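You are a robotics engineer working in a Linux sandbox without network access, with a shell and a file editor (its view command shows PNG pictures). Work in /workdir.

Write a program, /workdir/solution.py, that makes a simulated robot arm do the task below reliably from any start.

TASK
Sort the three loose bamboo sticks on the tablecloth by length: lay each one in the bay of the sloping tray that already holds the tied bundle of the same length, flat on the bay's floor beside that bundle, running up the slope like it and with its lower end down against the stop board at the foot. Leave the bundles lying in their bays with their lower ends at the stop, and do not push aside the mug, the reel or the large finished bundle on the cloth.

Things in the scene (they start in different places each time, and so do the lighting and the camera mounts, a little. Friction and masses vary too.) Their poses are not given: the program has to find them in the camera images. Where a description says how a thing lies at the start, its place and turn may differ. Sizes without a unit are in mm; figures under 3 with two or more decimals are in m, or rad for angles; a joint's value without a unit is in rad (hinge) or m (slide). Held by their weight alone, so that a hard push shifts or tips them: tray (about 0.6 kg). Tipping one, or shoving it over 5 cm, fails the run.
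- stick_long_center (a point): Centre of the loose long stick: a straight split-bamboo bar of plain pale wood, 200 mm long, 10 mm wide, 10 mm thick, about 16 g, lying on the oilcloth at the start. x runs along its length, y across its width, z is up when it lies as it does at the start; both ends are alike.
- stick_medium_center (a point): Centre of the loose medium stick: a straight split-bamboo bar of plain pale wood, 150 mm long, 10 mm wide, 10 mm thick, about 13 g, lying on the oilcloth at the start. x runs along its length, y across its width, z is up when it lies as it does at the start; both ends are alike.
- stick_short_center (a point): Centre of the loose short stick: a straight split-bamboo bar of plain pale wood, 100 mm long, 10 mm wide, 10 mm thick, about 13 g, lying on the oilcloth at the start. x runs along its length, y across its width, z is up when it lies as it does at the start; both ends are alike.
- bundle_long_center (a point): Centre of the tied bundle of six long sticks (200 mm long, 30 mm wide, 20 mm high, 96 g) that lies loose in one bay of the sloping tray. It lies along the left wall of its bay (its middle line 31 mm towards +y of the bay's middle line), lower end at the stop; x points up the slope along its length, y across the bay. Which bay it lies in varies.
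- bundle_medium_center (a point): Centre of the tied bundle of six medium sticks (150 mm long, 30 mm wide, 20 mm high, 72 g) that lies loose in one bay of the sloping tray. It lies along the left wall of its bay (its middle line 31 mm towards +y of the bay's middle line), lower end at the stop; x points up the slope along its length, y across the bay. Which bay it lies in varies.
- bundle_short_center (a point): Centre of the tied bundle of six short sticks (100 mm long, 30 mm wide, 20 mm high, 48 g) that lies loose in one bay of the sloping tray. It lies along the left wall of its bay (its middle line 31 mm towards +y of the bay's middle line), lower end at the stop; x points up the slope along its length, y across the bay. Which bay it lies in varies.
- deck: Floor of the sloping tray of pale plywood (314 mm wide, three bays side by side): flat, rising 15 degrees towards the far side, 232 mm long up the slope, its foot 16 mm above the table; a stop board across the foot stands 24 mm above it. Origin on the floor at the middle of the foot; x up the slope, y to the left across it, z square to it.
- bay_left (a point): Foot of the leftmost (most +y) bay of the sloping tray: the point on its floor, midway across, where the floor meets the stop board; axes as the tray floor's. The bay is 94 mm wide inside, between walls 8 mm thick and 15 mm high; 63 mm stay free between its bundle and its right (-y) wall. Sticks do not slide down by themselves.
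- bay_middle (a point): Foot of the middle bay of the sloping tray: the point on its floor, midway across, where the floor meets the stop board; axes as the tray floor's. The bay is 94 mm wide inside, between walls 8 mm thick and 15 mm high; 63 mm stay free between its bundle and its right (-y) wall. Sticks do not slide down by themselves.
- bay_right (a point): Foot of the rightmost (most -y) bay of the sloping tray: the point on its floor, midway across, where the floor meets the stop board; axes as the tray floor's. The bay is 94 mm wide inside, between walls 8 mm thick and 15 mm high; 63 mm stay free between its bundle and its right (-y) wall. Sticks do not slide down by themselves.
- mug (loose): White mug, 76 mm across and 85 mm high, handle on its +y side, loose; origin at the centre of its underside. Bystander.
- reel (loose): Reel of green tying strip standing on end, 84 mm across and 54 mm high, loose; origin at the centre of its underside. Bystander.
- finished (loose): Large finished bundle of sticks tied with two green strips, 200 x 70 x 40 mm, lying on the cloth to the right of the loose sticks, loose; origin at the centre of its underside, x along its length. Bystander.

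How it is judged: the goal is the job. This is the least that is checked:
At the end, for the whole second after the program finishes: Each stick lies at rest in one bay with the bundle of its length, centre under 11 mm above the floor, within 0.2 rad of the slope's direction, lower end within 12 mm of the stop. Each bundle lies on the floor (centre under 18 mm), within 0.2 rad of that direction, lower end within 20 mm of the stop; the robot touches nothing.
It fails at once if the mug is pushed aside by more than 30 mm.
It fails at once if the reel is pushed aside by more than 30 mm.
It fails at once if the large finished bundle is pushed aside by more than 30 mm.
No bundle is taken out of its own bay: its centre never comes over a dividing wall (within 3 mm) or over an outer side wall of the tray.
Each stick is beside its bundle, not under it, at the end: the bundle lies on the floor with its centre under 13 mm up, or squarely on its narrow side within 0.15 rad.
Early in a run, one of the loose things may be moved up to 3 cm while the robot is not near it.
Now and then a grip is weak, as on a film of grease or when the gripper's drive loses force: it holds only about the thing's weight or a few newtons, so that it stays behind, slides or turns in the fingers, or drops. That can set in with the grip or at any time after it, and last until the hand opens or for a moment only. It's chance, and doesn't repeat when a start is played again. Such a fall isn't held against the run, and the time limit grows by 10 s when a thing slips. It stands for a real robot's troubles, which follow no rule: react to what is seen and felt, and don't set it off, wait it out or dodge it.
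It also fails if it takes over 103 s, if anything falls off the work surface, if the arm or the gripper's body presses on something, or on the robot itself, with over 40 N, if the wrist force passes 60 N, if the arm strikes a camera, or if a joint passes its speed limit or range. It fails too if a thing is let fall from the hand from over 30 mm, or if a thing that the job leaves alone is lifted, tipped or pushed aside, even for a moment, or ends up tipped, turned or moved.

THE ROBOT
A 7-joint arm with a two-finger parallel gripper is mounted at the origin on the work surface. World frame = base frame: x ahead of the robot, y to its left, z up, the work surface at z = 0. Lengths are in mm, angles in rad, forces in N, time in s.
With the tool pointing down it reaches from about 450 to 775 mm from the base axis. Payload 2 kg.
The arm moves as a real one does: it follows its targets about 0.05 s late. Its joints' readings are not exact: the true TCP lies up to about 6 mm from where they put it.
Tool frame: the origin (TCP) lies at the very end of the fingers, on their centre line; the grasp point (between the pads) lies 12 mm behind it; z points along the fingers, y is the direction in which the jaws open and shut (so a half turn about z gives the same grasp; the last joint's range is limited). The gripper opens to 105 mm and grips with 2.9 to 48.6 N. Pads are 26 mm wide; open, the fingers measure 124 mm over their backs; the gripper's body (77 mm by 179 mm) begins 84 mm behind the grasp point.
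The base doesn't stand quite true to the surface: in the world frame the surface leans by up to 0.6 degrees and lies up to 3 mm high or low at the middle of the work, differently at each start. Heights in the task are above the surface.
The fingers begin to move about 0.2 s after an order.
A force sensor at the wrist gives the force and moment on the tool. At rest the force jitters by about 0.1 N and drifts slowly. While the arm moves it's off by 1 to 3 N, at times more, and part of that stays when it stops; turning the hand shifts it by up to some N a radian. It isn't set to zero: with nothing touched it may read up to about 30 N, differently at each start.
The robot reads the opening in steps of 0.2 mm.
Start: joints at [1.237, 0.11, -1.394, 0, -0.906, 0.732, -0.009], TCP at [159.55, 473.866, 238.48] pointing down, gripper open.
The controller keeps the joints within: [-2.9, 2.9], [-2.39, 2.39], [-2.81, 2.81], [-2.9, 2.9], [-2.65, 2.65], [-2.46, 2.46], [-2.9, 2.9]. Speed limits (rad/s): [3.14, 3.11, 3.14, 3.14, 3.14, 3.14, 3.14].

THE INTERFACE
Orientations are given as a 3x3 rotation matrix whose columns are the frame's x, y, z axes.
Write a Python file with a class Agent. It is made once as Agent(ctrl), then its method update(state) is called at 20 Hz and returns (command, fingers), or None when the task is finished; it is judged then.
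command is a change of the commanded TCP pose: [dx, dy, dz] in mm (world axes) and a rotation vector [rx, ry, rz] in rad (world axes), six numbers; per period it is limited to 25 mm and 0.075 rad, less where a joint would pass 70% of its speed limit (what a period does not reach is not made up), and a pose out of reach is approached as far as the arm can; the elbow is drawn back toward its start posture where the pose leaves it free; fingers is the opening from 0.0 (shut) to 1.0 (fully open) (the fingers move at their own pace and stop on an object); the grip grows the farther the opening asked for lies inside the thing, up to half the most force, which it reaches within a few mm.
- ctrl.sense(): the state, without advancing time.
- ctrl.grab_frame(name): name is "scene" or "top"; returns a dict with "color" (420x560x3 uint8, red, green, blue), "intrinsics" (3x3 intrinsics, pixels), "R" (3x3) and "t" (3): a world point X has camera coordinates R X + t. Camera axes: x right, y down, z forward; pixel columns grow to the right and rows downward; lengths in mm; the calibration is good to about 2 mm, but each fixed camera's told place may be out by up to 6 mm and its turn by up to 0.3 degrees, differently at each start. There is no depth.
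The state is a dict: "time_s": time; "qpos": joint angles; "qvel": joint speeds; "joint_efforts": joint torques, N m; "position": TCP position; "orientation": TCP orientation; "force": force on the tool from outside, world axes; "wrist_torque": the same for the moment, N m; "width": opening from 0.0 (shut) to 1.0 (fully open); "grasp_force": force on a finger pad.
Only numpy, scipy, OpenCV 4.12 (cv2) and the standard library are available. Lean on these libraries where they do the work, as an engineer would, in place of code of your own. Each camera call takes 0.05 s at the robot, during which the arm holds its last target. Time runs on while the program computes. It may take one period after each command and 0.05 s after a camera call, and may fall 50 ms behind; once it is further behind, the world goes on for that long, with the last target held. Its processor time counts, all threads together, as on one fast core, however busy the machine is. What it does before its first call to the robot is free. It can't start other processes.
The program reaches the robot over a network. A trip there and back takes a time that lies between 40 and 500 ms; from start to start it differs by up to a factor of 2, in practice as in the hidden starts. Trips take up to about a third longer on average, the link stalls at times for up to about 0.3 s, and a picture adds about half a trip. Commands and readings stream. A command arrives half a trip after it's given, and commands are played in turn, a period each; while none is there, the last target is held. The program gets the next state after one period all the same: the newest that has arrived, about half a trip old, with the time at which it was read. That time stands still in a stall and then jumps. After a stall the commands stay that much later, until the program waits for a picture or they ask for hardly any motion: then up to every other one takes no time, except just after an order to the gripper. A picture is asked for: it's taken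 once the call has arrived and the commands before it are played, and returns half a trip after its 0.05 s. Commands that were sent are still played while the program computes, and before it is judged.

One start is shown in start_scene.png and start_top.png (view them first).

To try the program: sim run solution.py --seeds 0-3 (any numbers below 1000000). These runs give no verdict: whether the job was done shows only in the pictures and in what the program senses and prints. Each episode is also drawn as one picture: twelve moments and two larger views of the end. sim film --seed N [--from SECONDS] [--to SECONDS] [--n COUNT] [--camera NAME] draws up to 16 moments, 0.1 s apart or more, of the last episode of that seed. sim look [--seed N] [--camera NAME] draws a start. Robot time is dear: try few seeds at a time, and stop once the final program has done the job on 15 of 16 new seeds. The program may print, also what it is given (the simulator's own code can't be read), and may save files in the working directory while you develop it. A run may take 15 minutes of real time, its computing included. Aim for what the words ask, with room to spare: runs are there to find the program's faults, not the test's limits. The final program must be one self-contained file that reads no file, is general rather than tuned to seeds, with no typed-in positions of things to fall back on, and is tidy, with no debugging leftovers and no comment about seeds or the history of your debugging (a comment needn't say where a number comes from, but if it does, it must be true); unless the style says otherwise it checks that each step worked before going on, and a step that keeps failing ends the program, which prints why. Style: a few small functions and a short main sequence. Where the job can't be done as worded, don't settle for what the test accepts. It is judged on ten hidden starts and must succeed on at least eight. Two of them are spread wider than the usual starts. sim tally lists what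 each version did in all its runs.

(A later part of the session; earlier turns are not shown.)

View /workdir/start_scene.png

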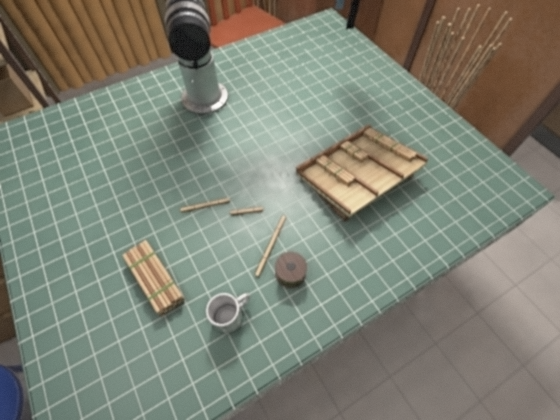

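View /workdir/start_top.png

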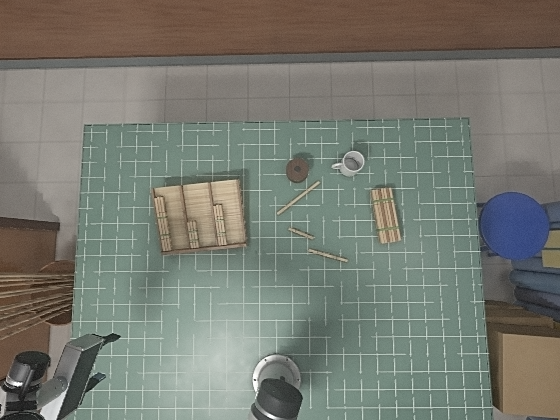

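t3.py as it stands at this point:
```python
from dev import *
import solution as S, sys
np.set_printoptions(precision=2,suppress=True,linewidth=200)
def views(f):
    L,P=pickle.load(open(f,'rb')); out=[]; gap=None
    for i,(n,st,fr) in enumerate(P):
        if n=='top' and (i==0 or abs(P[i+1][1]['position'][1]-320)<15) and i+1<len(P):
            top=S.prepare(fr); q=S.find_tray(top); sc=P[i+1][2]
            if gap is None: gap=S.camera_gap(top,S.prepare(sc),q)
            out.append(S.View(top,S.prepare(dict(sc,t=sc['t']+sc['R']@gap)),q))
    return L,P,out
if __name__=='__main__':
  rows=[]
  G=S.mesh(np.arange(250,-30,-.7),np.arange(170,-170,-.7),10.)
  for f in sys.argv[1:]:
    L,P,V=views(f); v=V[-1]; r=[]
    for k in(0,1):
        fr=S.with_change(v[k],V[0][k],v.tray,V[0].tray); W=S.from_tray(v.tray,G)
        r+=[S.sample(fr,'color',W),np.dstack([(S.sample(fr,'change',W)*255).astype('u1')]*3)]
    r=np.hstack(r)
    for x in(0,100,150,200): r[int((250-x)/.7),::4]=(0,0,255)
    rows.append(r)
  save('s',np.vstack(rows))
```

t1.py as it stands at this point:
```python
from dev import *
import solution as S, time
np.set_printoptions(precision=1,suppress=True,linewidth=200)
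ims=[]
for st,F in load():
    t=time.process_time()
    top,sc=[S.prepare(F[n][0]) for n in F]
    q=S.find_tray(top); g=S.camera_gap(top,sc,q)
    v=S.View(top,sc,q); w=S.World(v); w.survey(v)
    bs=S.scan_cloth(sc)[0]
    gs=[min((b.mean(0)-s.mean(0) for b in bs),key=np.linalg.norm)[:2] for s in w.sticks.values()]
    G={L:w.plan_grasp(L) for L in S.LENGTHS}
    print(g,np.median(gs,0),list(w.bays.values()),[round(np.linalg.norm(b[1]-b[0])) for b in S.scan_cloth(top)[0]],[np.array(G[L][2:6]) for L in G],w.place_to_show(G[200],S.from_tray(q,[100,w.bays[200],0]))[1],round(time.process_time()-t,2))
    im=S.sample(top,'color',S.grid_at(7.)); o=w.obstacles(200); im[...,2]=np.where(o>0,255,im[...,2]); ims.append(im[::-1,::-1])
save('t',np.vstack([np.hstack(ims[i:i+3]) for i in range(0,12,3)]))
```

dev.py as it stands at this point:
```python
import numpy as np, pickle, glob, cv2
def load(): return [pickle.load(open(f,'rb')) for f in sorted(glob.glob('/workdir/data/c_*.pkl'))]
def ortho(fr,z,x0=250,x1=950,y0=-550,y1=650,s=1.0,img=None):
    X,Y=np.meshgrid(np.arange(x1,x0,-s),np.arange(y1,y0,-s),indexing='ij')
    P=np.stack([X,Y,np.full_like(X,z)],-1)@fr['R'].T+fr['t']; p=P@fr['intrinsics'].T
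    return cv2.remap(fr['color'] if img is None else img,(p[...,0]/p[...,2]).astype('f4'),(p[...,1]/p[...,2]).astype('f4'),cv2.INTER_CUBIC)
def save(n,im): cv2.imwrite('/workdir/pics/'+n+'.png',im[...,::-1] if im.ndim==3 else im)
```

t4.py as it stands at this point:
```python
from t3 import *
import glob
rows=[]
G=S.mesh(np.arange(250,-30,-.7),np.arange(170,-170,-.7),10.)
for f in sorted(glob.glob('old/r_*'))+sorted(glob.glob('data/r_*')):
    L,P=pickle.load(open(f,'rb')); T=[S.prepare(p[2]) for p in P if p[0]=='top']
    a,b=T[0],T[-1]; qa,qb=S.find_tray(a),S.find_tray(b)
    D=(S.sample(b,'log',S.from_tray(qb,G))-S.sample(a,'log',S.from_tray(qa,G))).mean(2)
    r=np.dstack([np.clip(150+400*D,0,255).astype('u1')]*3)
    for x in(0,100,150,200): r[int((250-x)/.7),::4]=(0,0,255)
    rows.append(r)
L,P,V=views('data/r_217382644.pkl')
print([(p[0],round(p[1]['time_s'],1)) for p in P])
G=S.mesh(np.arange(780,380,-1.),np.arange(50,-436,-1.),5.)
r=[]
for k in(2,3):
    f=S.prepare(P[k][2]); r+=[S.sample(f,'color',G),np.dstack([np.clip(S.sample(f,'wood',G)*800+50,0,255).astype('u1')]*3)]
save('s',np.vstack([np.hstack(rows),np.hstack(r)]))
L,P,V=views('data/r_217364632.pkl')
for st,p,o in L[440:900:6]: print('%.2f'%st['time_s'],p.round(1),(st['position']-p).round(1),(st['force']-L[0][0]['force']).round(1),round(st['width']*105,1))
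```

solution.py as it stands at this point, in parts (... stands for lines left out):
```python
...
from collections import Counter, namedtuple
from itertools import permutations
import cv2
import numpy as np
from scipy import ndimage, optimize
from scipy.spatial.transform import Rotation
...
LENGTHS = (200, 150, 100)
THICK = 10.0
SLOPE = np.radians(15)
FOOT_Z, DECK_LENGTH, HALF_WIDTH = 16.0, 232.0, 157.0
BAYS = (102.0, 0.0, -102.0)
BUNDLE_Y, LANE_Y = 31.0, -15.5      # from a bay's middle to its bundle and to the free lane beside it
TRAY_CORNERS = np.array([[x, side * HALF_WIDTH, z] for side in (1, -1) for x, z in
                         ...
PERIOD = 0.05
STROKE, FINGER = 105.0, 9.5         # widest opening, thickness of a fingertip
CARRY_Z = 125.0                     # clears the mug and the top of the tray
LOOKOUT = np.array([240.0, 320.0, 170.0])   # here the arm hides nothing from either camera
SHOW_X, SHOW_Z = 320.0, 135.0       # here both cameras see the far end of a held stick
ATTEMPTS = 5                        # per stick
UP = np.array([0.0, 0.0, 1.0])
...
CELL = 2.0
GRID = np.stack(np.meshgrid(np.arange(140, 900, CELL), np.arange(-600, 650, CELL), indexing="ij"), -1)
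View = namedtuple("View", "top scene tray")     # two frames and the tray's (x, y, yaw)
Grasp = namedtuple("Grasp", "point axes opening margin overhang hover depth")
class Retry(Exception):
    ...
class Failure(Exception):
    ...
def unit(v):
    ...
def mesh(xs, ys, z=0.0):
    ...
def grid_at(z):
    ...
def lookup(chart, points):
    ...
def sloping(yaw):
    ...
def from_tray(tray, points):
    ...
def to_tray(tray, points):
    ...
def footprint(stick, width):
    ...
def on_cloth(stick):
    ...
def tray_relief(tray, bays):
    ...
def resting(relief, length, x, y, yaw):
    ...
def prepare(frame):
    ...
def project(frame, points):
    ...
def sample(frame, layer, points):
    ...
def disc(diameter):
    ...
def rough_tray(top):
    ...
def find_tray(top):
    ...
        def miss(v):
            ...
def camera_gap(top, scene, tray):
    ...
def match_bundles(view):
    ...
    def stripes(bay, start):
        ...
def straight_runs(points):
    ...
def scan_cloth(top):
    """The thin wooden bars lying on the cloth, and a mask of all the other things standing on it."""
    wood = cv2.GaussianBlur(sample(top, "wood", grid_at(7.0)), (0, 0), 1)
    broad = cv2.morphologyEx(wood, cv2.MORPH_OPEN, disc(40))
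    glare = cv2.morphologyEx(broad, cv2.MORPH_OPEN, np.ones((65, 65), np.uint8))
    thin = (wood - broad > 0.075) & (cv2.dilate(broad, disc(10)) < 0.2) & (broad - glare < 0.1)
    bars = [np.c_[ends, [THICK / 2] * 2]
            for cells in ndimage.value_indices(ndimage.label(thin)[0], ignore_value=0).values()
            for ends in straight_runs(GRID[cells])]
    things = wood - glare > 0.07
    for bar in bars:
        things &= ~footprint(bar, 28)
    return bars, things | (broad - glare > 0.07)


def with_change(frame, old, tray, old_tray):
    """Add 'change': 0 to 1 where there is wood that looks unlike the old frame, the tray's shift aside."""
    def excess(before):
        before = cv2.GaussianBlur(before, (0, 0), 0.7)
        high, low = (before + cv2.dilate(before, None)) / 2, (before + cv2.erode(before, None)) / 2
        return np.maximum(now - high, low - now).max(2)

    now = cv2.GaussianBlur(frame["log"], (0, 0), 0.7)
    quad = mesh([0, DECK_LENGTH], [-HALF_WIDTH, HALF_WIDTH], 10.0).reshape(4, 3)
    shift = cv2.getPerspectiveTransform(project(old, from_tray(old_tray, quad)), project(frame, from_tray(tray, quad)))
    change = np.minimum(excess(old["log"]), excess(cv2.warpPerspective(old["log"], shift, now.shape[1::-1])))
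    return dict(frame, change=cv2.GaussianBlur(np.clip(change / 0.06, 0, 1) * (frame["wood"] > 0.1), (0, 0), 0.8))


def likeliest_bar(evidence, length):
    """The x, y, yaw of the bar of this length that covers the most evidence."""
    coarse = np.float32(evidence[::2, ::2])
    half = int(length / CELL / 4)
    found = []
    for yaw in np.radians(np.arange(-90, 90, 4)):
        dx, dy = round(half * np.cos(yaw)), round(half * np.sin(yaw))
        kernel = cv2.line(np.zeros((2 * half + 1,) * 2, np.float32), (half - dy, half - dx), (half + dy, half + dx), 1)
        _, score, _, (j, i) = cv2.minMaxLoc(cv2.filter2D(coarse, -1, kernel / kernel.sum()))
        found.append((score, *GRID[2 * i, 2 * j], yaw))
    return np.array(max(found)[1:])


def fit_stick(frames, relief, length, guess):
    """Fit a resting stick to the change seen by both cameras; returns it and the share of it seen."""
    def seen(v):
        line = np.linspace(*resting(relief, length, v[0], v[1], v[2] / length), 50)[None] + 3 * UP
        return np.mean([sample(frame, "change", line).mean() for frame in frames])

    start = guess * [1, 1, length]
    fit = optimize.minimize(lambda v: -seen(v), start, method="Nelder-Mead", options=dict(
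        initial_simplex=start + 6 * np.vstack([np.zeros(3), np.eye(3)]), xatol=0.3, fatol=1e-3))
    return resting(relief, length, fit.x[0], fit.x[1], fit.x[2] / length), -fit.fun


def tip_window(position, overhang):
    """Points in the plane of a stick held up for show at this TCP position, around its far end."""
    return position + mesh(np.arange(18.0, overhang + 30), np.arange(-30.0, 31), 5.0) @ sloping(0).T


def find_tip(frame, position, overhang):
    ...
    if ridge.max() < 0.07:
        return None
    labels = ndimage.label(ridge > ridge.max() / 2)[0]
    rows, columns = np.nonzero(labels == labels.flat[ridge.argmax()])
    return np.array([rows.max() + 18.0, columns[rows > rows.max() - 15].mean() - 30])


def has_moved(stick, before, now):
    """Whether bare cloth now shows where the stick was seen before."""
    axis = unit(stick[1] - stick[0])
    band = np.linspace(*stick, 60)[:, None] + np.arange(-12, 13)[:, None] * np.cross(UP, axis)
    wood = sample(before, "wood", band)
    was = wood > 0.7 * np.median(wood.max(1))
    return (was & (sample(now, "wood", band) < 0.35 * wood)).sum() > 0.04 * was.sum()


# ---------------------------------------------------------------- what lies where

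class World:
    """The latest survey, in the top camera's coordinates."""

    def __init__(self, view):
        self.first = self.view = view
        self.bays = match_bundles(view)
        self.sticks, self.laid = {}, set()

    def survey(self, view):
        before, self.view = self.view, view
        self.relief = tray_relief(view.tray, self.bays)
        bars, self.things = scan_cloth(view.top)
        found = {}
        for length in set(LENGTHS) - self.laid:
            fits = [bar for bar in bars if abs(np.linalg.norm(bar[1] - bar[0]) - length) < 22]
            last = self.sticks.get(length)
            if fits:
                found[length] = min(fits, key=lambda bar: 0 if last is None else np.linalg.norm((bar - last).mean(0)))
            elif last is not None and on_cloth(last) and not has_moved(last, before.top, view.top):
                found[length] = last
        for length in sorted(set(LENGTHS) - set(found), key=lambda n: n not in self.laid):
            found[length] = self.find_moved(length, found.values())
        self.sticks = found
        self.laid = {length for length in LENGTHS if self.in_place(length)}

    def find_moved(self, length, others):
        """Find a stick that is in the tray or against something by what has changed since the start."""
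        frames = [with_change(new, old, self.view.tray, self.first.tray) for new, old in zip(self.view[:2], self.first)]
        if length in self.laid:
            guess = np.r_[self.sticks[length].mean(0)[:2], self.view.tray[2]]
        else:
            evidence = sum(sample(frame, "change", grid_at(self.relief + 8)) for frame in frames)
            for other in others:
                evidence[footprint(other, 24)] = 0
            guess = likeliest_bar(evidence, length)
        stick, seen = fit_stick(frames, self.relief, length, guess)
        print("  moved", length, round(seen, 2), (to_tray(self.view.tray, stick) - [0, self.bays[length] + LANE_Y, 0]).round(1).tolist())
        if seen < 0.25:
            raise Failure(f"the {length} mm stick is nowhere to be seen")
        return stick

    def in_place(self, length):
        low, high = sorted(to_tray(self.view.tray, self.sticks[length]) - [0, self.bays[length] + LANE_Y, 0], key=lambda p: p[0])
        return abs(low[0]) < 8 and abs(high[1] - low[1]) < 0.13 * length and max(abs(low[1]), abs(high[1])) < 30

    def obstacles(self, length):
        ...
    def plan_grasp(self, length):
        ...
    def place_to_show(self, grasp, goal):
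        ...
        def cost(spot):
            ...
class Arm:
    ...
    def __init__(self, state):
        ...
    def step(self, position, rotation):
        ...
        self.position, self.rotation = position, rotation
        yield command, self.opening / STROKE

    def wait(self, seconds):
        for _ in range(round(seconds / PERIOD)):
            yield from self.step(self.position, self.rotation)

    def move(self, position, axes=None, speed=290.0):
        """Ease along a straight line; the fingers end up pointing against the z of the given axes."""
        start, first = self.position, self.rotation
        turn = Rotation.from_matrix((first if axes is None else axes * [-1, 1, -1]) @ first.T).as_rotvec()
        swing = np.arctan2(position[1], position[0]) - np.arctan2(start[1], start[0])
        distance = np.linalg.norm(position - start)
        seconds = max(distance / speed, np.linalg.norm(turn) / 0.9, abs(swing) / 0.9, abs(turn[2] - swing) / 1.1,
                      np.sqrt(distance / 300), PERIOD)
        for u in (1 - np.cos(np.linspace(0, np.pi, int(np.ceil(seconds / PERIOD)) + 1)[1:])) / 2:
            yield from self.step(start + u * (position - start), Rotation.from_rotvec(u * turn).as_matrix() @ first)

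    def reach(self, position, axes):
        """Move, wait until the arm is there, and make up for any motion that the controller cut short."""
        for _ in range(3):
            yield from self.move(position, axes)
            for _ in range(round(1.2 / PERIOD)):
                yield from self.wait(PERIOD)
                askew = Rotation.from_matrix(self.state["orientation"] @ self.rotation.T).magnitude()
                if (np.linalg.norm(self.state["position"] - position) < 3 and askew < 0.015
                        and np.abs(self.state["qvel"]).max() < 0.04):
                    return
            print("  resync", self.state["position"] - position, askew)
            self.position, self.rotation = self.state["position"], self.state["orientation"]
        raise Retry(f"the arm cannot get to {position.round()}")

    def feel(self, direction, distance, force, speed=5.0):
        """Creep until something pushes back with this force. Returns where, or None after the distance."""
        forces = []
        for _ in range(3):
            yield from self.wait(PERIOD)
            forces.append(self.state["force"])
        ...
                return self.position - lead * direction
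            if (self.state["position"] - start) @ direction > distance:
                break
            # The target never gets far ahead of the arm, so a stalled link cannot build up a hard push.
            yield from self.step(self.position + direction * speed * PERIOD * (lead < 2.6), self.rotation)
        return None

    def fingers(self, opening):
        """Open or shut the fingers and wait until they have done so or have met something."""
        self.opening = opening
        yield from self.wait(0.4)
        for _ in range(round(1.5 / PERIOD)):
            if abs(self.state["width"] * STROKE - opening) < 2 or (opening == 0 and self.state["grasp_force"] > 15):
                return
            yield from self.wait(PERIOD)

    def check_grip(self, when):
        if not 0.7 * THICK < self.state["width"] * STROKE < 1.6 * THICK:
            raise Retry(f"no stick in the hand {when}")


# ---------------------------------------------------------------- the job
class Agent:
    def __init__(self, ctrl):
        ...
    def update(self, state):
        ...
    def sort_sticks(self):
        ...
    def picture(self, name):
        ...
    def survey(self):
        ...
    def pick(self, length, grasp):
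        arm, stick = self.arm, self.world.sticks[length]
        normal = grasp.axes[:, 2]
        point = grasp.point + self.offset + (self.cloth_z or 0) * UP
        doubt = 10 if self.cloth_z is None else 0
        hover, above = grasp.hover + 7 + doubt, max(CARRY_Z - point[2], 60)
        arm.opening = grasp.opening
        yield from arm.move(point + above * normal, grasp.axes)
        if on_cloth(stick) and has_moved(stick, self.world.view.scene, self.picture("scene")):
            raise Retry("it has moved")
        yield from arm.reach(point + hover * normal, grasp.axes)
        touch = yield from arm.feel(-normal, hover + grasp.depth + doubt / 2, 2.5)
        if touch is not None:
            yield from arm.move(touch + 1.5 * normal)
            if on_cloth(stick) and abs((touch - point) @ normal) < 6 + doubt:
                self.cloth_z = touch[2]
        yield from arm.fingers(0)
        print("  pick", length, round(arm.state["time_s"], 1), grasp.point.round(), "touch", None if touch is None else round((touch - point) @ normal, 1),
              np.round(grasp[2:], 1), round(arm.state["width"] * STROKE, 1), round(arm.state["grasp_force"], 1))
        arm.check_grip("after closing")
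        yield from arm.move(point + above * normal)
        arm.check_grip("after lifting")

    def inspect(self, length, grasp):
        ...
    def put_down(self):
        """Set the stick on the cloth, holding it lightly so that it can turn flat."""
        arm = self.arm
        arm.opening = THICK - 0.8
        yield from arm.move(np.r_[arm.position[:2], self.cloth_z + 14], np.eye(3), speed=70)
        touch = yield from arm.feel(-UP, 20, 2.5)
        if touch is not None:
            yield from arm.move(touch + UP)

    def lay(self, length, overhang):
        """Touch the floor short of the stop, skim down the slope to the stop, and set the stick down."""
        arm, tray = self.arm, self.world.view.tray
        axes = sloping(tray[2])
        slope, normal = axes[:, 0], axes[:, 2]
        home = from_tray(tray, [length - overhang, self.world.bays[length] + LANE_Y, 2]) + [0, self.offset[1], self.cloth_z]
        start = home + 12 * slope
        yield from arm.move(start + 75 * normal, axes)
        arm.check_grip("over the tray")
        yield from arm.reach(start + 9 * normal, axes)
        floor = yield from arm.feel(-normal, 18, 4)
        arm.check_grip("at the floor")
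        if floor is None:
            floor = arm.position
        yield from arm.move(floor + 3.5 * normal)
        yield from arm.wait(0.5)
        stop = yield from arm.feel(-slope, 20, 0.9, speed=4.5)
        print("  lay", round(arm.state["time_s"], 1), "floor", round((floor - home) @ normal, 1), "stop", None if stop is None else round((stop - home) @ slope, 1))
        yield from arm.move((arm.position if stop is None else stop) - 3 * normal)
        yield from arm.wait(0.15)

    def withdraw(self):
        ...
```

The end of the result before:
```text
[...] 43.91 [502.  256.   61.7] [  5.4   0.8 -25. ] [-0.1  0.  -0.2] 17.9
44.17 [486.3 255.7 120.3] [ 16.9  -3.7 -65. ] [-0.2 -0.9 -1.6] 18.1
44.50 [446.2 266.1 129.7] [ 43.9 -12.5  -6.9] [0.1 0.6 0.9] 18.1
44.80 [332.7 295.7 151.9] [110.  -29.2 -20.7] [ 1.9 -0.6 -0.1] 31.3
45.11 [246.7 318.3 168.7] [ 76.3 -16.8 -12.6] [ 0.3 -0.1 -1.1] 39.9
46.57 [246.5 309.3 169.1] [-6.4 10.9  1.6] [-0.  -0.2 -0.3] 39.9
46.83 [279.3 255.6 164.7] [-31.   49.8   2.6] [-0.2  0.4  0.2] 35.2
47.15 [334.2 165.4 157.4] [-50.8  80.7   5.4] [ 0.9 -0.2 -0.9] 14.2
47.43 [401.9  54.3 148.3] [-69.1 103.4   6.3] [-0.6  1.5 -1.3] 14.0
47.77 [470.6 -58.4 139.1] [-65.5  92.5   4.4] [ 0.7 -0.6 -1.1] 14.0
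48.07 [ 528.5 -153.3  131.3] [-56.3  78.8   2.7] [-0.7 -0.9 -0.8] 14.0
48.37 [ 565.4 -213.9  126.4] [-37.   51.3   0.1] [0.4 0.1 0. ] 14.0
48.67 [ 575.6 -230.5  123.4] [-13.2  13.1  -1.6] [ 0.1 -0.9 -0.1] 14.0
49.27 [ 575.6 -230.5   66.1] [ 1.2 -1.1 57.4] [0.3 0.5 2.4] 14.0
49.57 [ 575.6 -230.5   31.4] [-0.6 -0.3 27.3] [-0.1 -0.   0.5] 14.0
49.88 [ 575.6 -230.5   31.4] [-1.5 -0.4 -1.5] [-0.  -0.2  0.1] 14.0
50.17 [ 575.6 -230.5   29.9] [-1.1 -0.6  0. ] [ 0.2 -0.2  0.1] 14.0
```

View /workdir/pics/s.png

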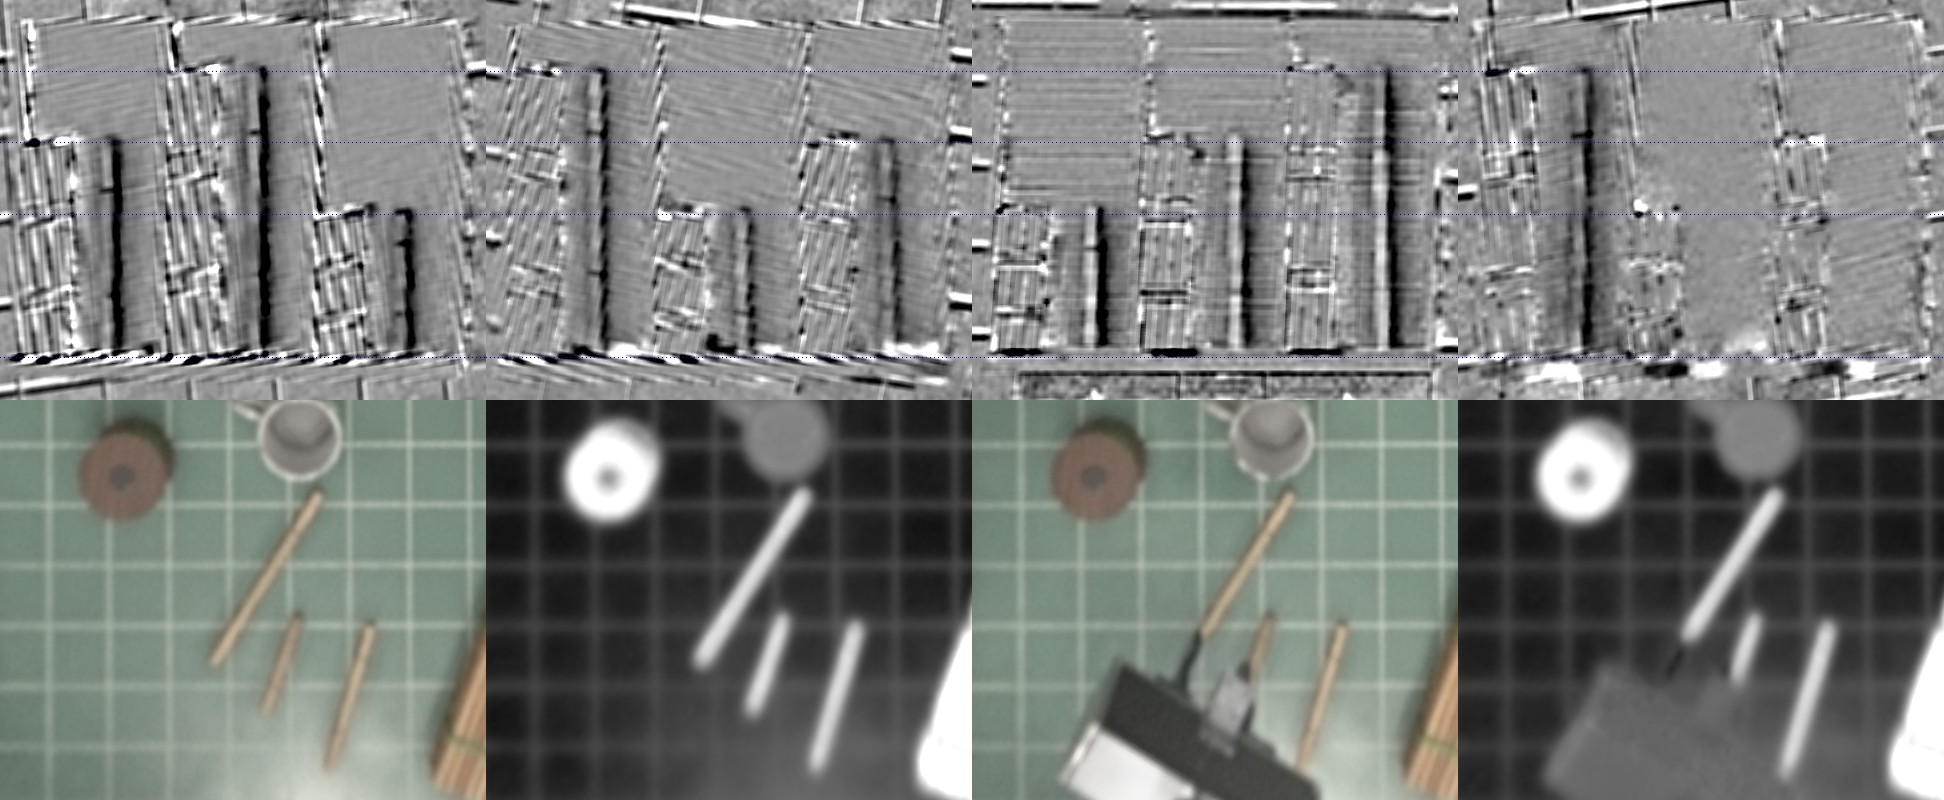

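```bash
cd /workdir; python3 - <<'E'
s=open('solution.py').read()
def rep(a,b):
    global s
    assert s.count(a)==1,(s.count(a),a); s=s.replace(a,b)
def between(a,b,new):
    global s
    i=s.index(a); j=s.index(b,i); s=s[:i]+new+s[j:]
rep('things = wood - glare > 0.07','things = cv2.morphologyEx(wood, cv2.MORPH_OPEN, disc(10)) - glare > 0.07')
between('def with_change','def likeliest_bar','''def with_change(frame, old, tray, old_tray):
    """Compare a frame with an old one, allowing for the tray's shift.

    Adds 'change', 0 to 1 where there is wood that looks new, and 'brighter', the signed difference.
    """
    def excess(before):
        before = cv2.GaussianBlur(before, (0, 0), 0.7)
        high, low = (before + cv2.dilate(before, None)) / 2, (before + cv2.erode(before, None)) / 2
        return np.maximum(now - high, low - now).max(2)

    now = cv2.GaussianBlur(frame["log"], (0, 0), 0.7)
    quad = mesh([0, DECK_LENGTH], [-HALF_WIDTH, HALF_WIDTH], 10.0).reshape(4, 3)
    shift = cv2.getPerspectiveTransform(project(old, from_tray(old_tray, quad)), project(frame, from_tray(tray, quad)))
    shifted = cv2.warpPerspective(old["log"], shift, now.shape[1::-1])
    change = np.clip(np.minimum(excess(old["log"]), excess(shifted)) / 0.06, 0, 1) * (frame["wood"] > 0.1)
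    return dict(frame, change=cv2.GaussianBlur(change, (0, 0), 0.8),
                brighter=np.clip((frame["log"] - shifted).mean(2), -0.3, 0.3))


''')
between('def fit_stick','def tip_window','''def fit_stick(top, scene, relief, length, guess):
    """Fit a resting stick to what has changed; returns it and the share of it that is seen.

    The changed patch includes the stick's shadow, so the fit is finished on the stick's top face,
    which is lighter than the rim of shade around it.
    """
    def stick(v):
        return resting(relief, length, v[0], v[1], v[2] / length)

    def seen(v):
        line = np.linspace(*stick(v), 50)[None]
        return (sample(top, "change", line).mean() + sample(scene, "change", line).mean()) / 2

    def ridge(v):
        ends = stick(v) + THICK / 2 * UP
        axis = unit(ends[1] - ends[0])
        band = np.linspace(*ends, 80)[:, None] + np.outer([-7, -2.5, 0, 2.5, 7], np.cross(UP, axis))
        caps = band[[0, 0, -1, -1], 1:4] + np.outer([-2.5, 2.5, -2.5, 2.5], axis)[:, None]
        return (sample(top, "brighter", band).mean(0) @ [-0.5, 0.33, 0.33, 0.33, -0.5]
                + sample(top, "brighter", caps).mean(1) @ [-0.05, 0.05, 0.05, -0.05])

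    def climb(score, start, step):
        return optimize.minimize(lambda v: -score(v), start, method="Nelder-Mead", options=dict(
            initial_simplex=start + step * np.vstack([np.zeros(3), np.eye(3)]), xatol=0.3, fatol=1e-3)).x

    rough = climb(seen, guess * [1, 1, length], 6)
    cos, sin = np.cos(rough[2] / length), np.sin(rough[2] / length)
    nearby = [rough + [a * cos - b * sin, a * sin + b * cos, turn]
              for a in (-8, 0, 8) for b in range(-9, 10, 3) for turn in (-6, 0, 6)]
    return stick(climb(ridge, max(nearby, key=ridge), 2)), seen(rough)


''')
between('def has_moved','# ---------------------------------------------------------------- what','''def has_moved(stick, before, now):
    """Whether bare green cloth now shows where the stick was seen before."""
    axis = unit(stick[1] - stick[0])
    band = np.linspace(*stick, 60)[:, None] + np.arange(-12, 13)[:, None] * np.cross(UP, axis)
    wood = sample(before, "wood", band)
    was = wood > 0.7 * np.median(wood.max(1))
    bare = (sample(now, "wood", band) < 0.35 * wood) & (sample(now, "log", band) @ [-0.5, 1, -0.5] > 0.09)
    return (was & bare).sum() > 0.06 * was.sum()


''')
rep('''        for length in sorted(set(LENGTHS) - set(found), key=lambda n: n not in self.laid):
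            found[length] = self.find_moved(length, found.values())
''','''        frames = [with_change(new, old, view.tray, self.first.tray) for new, old in zip(view[:2], self.first)]
        for length in sorted(set(LENGTHS) - set(found), key=lambda n: n not in self.laid):
            found[length] = self.find_moved(length, frames, found.values())
''')
rep('def find_moved(self, length, others)','def find_moved(self, length, frames, others)')
rep('''        frames = [with_change(new, old, self.view.tray, self.first.tray) for new, old in zip(self.view[:2], self.first)]
''','')
rep('fit_stick(frames,','fit_stick(*frames,')
rep('evidence[footprint(other, 24)]','evidence[footprint(other, 36)]')
rep('''        return abs(low[0]) < 8 and''','''        slack = 12 if length in self.felt_stop else 7
        return abs(low[0]) < slack and''')
rep('''        self.sticks, self.laid = {}, set()
''','''        self.sticks = {}
        self.laid = set()           # the sticks seen to be in place
        self.felt_stop = set()      # those that were felt to meet the stop when last laid down
''')
between('    def feel(','    def fingers(','''    def feel(self, direction, distance, force, speed, back):
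        """Creep until something pushes back with this force, then draw back so far.

        Returns the place of the touch, or None if there was none within the distance.
        """
        def push():
            return (rest - self.state["force"]) @ direction

        forces = []
        for _ in range(3):
            yield from self.wait(PERIOD)
            forces.append(self.state["force"])
        rest, start = np.mean(forces, 0), self.position
        for _ in range(int((distance / speed + 3) / PERIOD)):
            lead = (self.position - self.state["position"]) @ direction
            if push() > force:
                touch = self.position - lead * direction
                yield from self.step(touch - back * direction, self.rotation)
                yield from self.wait_for(lambda: not back or (touch - self.state["position"]) @ direction > back / 3, 1.5)
                return touch
            if (self.state["position"] - start) @ direction > distance:
                break
            # The target never gets far ahead of the arm, so a stalled link cannot build up a hard push.
            yield from self.step(self.position + direction * speed * PERIOD * (lead < 3.3), self.rotation)
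        return None

''')
between('    def fingers(','    def check_grip','''    def fingers(self, opening):
        """Open or shut the fingers and wait until they have done so or have met something."""
        self.opening = opening
        yield from self.wait(0.4)
        yield from self.wait_for(lambda: abs(self.state["width"] * STROKE - opening) < 2
                                 or (opening == 0 and self.state["grasp_force"] > 15), 1.2)

''')
rep('''    def move(self''','''    def wait_for(self, condition, seconds):
        for _ in range(round(seconds / PERIOD)):
            if condition():
                return True
            yield from self.wait(PERIOD)
        return False

    def move(self''')
between('    def reach(','    def feel(','''    def reach(self, position, axes):
        """Move, wait until the arm is there, and make up for any motion that the controller cut short."""
        def arrived():
            return (np.linalg.norm(self.state["position"] - position) < 3 and np.abs(self.state["qvel"]).max() < 0.04
                    and Rotation.from_matrix(self.state["orientation"] @ self.rotation.T).magnitude() < 0.015)

        for _ in range(3):
            yield from self.move(position, axes)
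            if (yield from self.wait_for(arrived, 1.5)):
                return
            print("  resync", self.state["position"] - position)
            self.position, self.rotation = self.state["position"], self.state["orientation"]
        raise Retry(f"the arm cannot get to {position.round()}")

''')
rep("grasp.hover + 7 + doubt","grasp.hover + 6 + doubt")
rep("doubt = 10 if","doubt = 11 if")
rep('''doubt / 2, 2.5)
        if touch is not None:
            yield from arm.move(touch + 1.5 * normal)
            if on_cloth(stick) and abs((touch - point) @ normal) < 6 + doubt:
                self.cloth_z = touch[2]
''','''doubt / 2, force=2.5, speed=6.5, back=2)
        if touch is None and on_cloth(stick):
            raise Retry("the cloth was not felt")
''')
rep('''"after closing")
''','''"after closing")
        self.world.felt_stop.discard(length)
        if on_cloth(stick):
            self.cloth_z = touch[2]
''')
rep('''        touch = yield from arm.feel(-UP, 20, 2.5)
        if touch is not None:
            yield from arm.move(touch + UP)
''','''        yield from arm.feel(-UP, 20, force=2.5, speed=6.5, back=1.5)
''')
rep("arm.position[:2], self.cloth_z + 14","arm.position[:2], self.cloth_z + 14")
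rep('''        yield from arm.reach(start + 9 * normal, axes)
        floor = yield from arm.feel(-normal, 18, 4)
''','''        yield from arm.reach(start + 7 * normal, axes)
        floor = yield from arm.feel(-normal, 16, force=4, speed=6.5, back=3.5)
''')
rep('''            floor = arm.position
        yield from arm.move(floor + 3.5 * normal)
        yield from arm.wait(0.5)
        stop = yield from arm.feel(-slope, 20, 0.9, speed=4.5)
''','''            raise Retry("the tray's floor was not felt")
        stop = yield from arm.feel(-slope, 20, force=0.9, speed=4.5, back=0)
''')
rep('''        yield from arm.move((arm.position if stop is None else stop) - 3 * normal)
        yield from arm.wait(0.15)
''','''        arm.check_grip("at the stop")
        if stop is not None and (start - stop) @ slope > 3:
            self.world.felt_stop.add(length)
        yield from arm.move(arm.position - 3 * normal)
''')
open('solution.py','w').write(s)
E
cat > t5.py <<'E'
from t3 import *
import time
for f in sys.argv[1:]:
    print(f); L,P,V=views(f); w=S.World(V[0]); w.felt_stop=set()
    for v in V:
        t=time.process_time(); w.survey(v); print('   laid',w.laid,round(time.process_time()-t,2))
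E
python3 t1.py | cut -c 45-200; python3 t5.py data/r_*; python3 -c "
from t3 import *
L,P,V=views('data/r_217382644.pkl'); w=S.World(V[0]); w.survey(V[0])
print([S.has_moved(s,S.prepare(P[2][2]),S.prepare(P[3][2])) for s in w.sticks.values()],[S.has_moved(s,V[0].scene,V[-1].scene) for s in w.sticks.values()],list(w.sticks))"
```

View /workdir/pics/t.png

```text
.0, 0.0] [155, 198, 99] [array([41.5, 15.8, 84.5,  0. ]), array([41.5, 15.8, 75. ,  0. ]), array([34. ,  8.2, 50. , 10. ])] 40.0 0.84
02.0] [104, 155, 207] [array([ 27.8,   2. , 100. ,  25. ]), array([33.5,  7.8, 93.5, 25. ]), array([27.8,  2. , 50. , 25. ])] -100.0 0.54
0, -102.0] [151, 103, 200] [array([ 41.5,  15.8, 100. ,   0. ]), array([41.5, 15.8, 75. ,  0. ]), array([27.8,  2. , 50. , 25. ])] -20.0 0.58
.0] [156, 202, 102] [array([41.5, 15.8, 69. ,  0. ]), array([41.5, 15.8, 75. ,  0. ]), array([14.,  2., 50., 25.])] 20.0 0.52
 0.0] [148, 102, 200] [array([ 39. ,  13.2, 115.5,   0. ]), array([41.5, 15.8, 75. ,  0. ]), array([41.5, 15.8, 50. ,  0. ])] 40.0 0.53
02.0] [150, 200, 102] [array([ 41.5,  15.8, 100. ,   0. ]), array([41.5, 15.8, 75. ,  0. ]), array([27.8,  2. , 50. , 25. ])] -20.0 0.55
 [100, 149, 196] [array([ 41.5,  15.8, 131. ,   0. ]), array([40. , 14.2, 75. ,  0. ]), array([41.5, 15.8, 50. ,  0. ])] 40.0 0.59
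0] [156, 103, 203] [array([ 27.8,   2. , 100. ,  25. ]), array([38.5, 12.8, 75. ,  0. ]), array([41.5, 15.8, 44. ,  1.5])] -80.0 0.59
] [152, 202, 99] [array([ 41.5,  15.8, 115.5,   0. ]), array([27.8,  2. , 75. , 25. ]), array([41.5, 15.8, 50. ,  0. ])] -120.0 0.84
02.0] [200, 152, 102] [array([ 41.5,  15.8, 100. ,   0. ]), array([41.5, 15.8, 93.5,  0. ]), array([41.5, 15.8, 44. ,  0. ])] 0.0 0.85
 0.0] [149, 101, 200] [array([ 41.5,  15.8, 100. ,   0. ]), array([41.5, 15.8, 75. ,  0. ]), array([41.5, 15.8, 50. ,  0. ])] -100.0 0.89
 [153, 101, 200] [array([ 41.5,  15.8, 131. ,   0. ]), array([41.5, 15.8, 75. ,  0. ]), array([41.5, 15.8, 47. ,  0. ])] 40.0 0.75
data/r_217364632.pkl
   laid set() 0.25
  moved 200 0.98 [[5.0, -0.3, 6.3], [204.9, 3.6, 4.8]]
   laid {200} 1.88
  moved 200 0.97 [[6.3, -0.5, 6.3], [206.3, 3.7, 4.8]]
  moved 150 0.98 [[5.8, 0.3, 5.9], [155.8, 1.8, 4.8]]
   laid {200, 150} 1.39
  moved 200 0.98 [[4.0, -0.0, 6.3], [203.9, 3.4, 4.8]]
  moved 150 0.97 [[4.7, 0.8, 5.9], [154.7, 1.9, 4.8]]
  moved 100 0.98 [[3.9, 0.5, 5.6], [103.9, 0.6, 4.8]]
   laid {200, 100, 150} 1.86
data/r_217382644.pkl
   laid set() 0.28
   laid set() 0.28
   laid set() 0.28
  moved 200 0.97 [[-0.3, 0.3, 6.3], [199.7, 0.4, 4.8]]
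   laid {200} 1.71
  moved 200 0.96 [[-0.4, -1.1, 6.3], [199.6, -1.7, 4.8]]
   laid {200} 0.36
  moved 200 0.95 [[2.3, 0.1, 6.3], [202.3, -1.6, 4.8]]
   laid {200} 0.36
[np.False_, np.False_, np.False_] [np.True_, np.False_, np.False_] [200, 100, 150]
```

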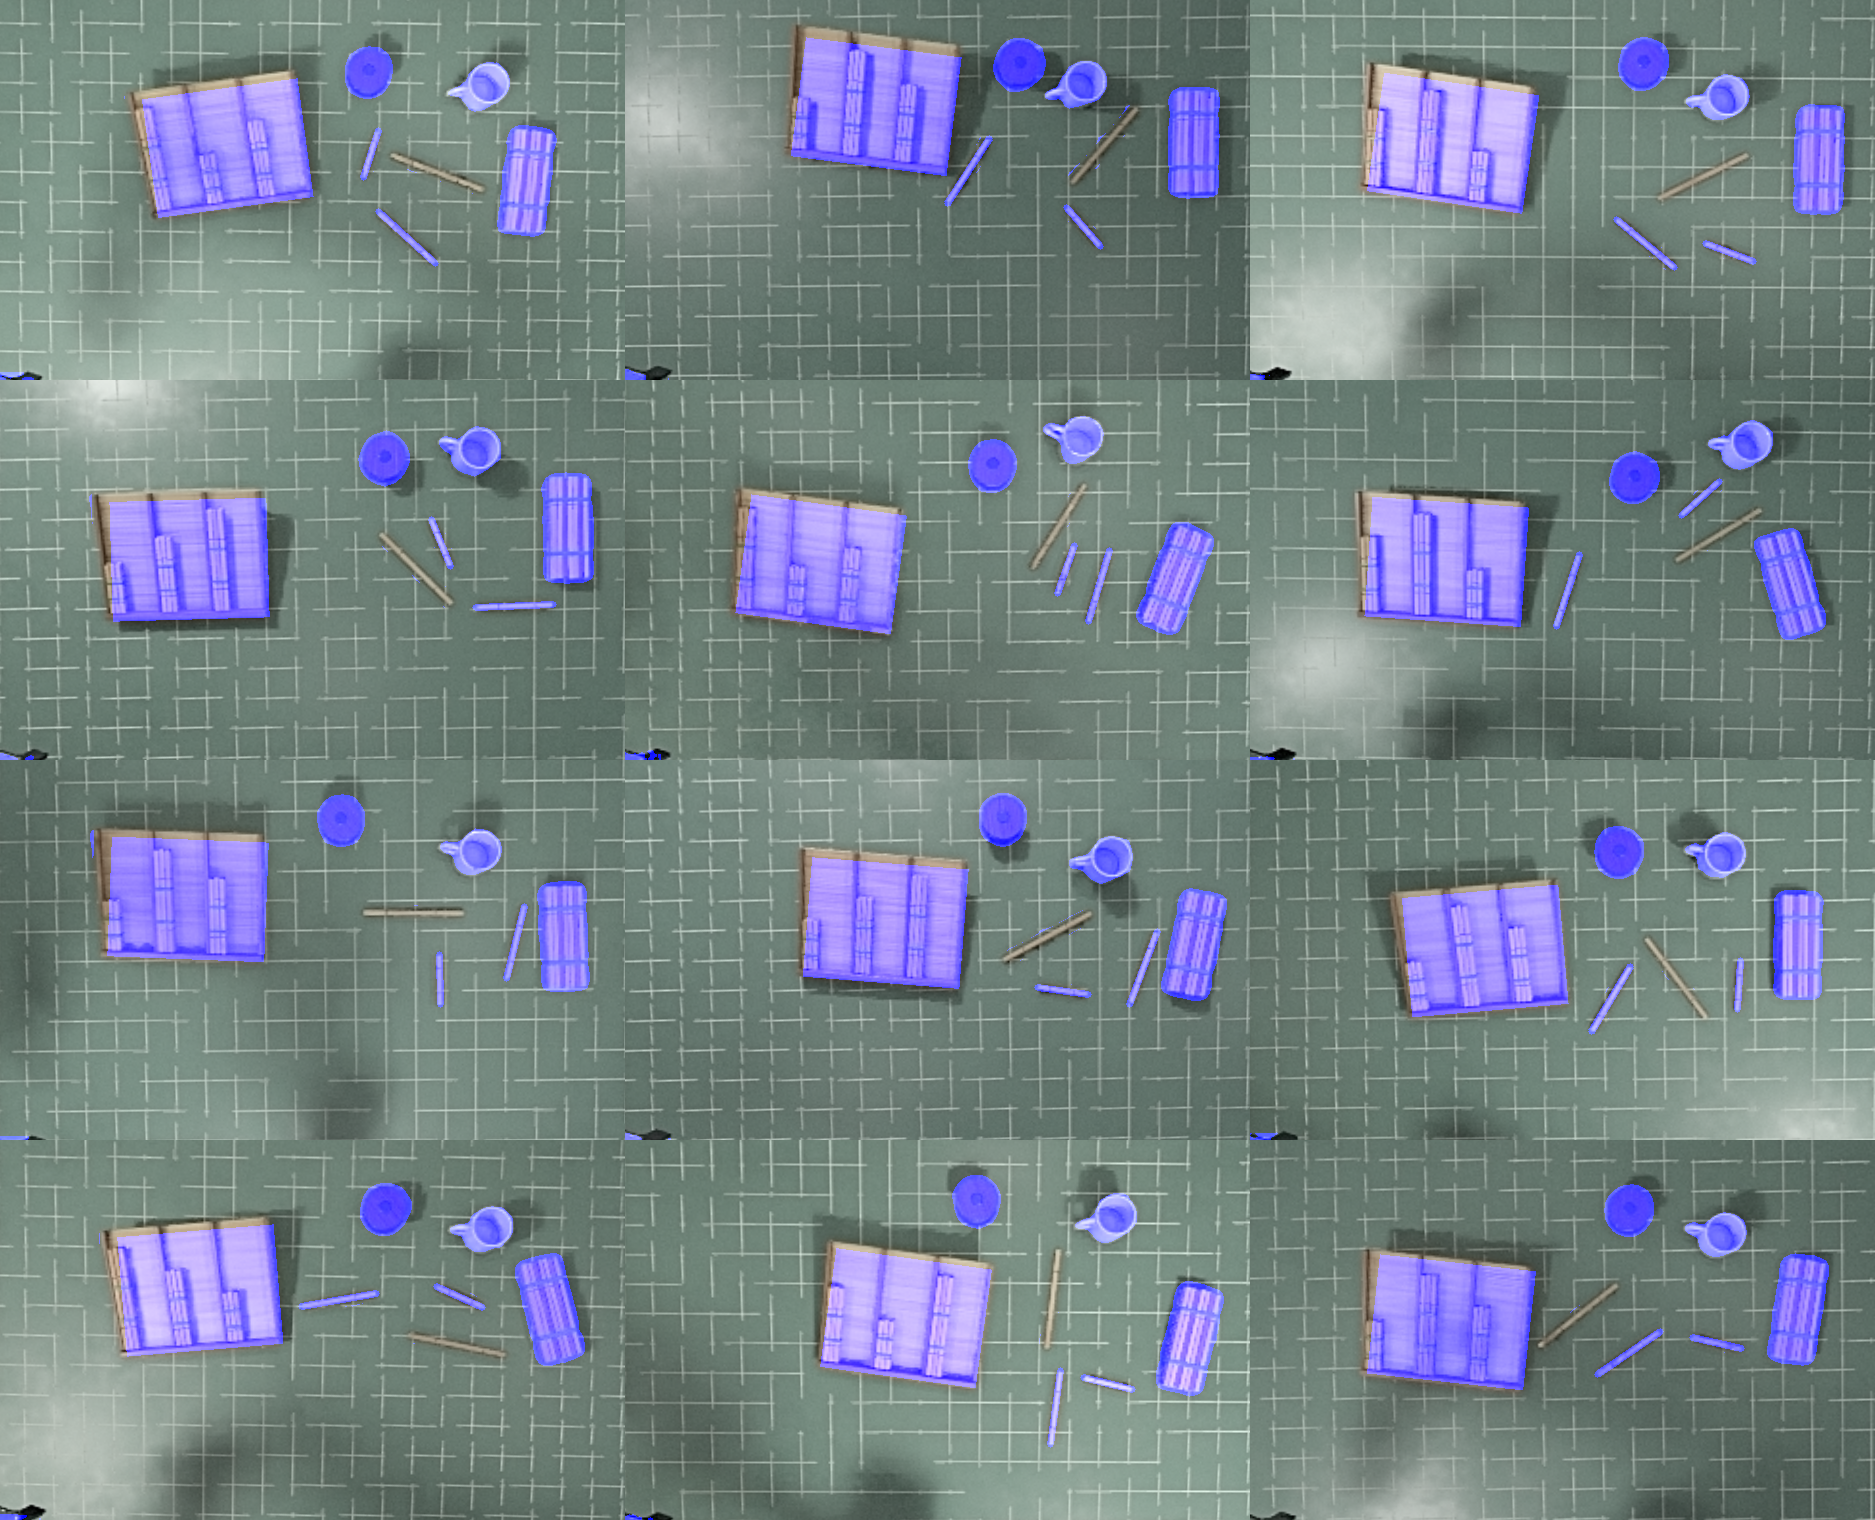

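```bash
cd /workdir; python3 -c "
from dev import *
import solution as S
st,F=load()[1]; top=S.prepare(F['top'][0]); q=S.find_tray(top); w=S.World(S.View(top,top,q)); w.survey(w.view)
s=w.sticks[200]; ax=S.unit(s[1]-s[0]); band=np.linspace(*s,30)[:,None]+np.arange(-24,25,2)[:,None]*np.cross(S.UP,ax)
np.set_printoptions(linewidth=200)
print((S.sample(top,'wood',band)*100).astype(int)[::3]); print(S.lookup(w.things*1.,band).round().astype(int)[::3]); print(S.lookup(S.footprint(s,28)*1.,band).round().astype(int)[::9])
"
```

```text
[[-1 -1  0  0  0  0  2  4  6  7  9 10 10  9  8  7  5  3  1  0  0 -1 -1 -2 -2]
 [ 1  1  0  2  4  7 11 14 17 19 20 20 20 20 19 18 15 11  7  4  2  0  0 -1 -1]
 [-1 -1  0  0  2  4  7 11 14 17 18 19 19 19 19 17 14 11  7  4  1  0 -1 -1 -2]
 [-2 -2 -1  0  1  3  7 10 14 16 18 19 19 20 20 19 17 13  9  6  4  2  0  0  0]
 [ 0  0  0  1  2  5  7 10 13 16 18 19 19 19 19 17 15 11  7  3  1  0 -1 -1 -2]
 [ 0  0  0  2  4  6  8 11 14 17 18 19 19 19 19 18 15 11  7  4  1  0  0 -1 -2]
 [-2 -2 -1  0  0  2  5  8 12 15 17 18 19 19 18 17 15 12  8  5  3  1  0  0 -1]
 [-2 -2 -1  0  0  3  6  9 13 16 18 19 20 20 20 19 17 13 10  7  4  2  2  2  2]
 [ 0  0  1  3  4  5  7 11 14 16 18 19 19 19 19 19 16 12  8  4  2  0  0 -1 -2]
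 [ 0  0  0  2  4  5  7 10 13 16 16 17 17 17 16 14 12  9  5  3  1  0 -1 -1 -2]]
[[0 0 0 0 0 0 0 0 0 0 0 0 0 0 0 0 0 0 0 0 0 0 0 0 0]
 [0 0 0 0 1 0 0 0 0 0 0 0 0 0 0 0 0 0 0 0 0 0 0 0 0]
 [0 0 0 0 0 0 0 0 0 0 0 0 0 0 0 0 0 0 0 0 0 0 0 0 0]
 [0 0 0 0 0 0 0 0 0 0 0 0 0 0 0 0 0 0 0 0 1 0 0 0 0]
 [0 0 0 0 0 0 0 0 0 0 0 0 0 0 0 0 0 0 0 0 0 0 0 0 0]
 [0 0 0 0 1 0 0 0 0 0 0 0 0 0 0 0 0 0 0 0 0 0 0 0 0]
 [0 0 0 0 0 0 0 0 0 0 0 0 0 0 0 0 0 0 0 0 0 0 0 0 0]
 [0 0 0 0 0 0 0 0 0 0 0 0 0 0 0 0 0 0 0 0 0 0 0 0 0]
 [0 0 0 0 1 0 0 0 0 0 0 0 0 0 0 0 0 0 0 0 0 0 0 0 0]
 [0 0 0 0 1 0 0 0 0 0 0 0 0 0 0 0 0 0 0 0 0 0 0 0 0]]
[[0 0 0 0 0 1 1 1 1 1 1 1 1 1 1 1 1 1 1 1 0 0 0 0 0]
 [0 0 0 0 0 1 1 1 1 1 1 1 1 1 1 1 1 1 1 1 0 0 0 0 0]
 [0 0 0 0 0 1 1 1 1 1 1 1 1 1 1 1 1 1 1 1 0 0 0 0 0]
 [0 0 0 0 0 1 1 1 1 1 1 1 1 1 1 1 1 1 1 1 1 0 0 0 0]]
```

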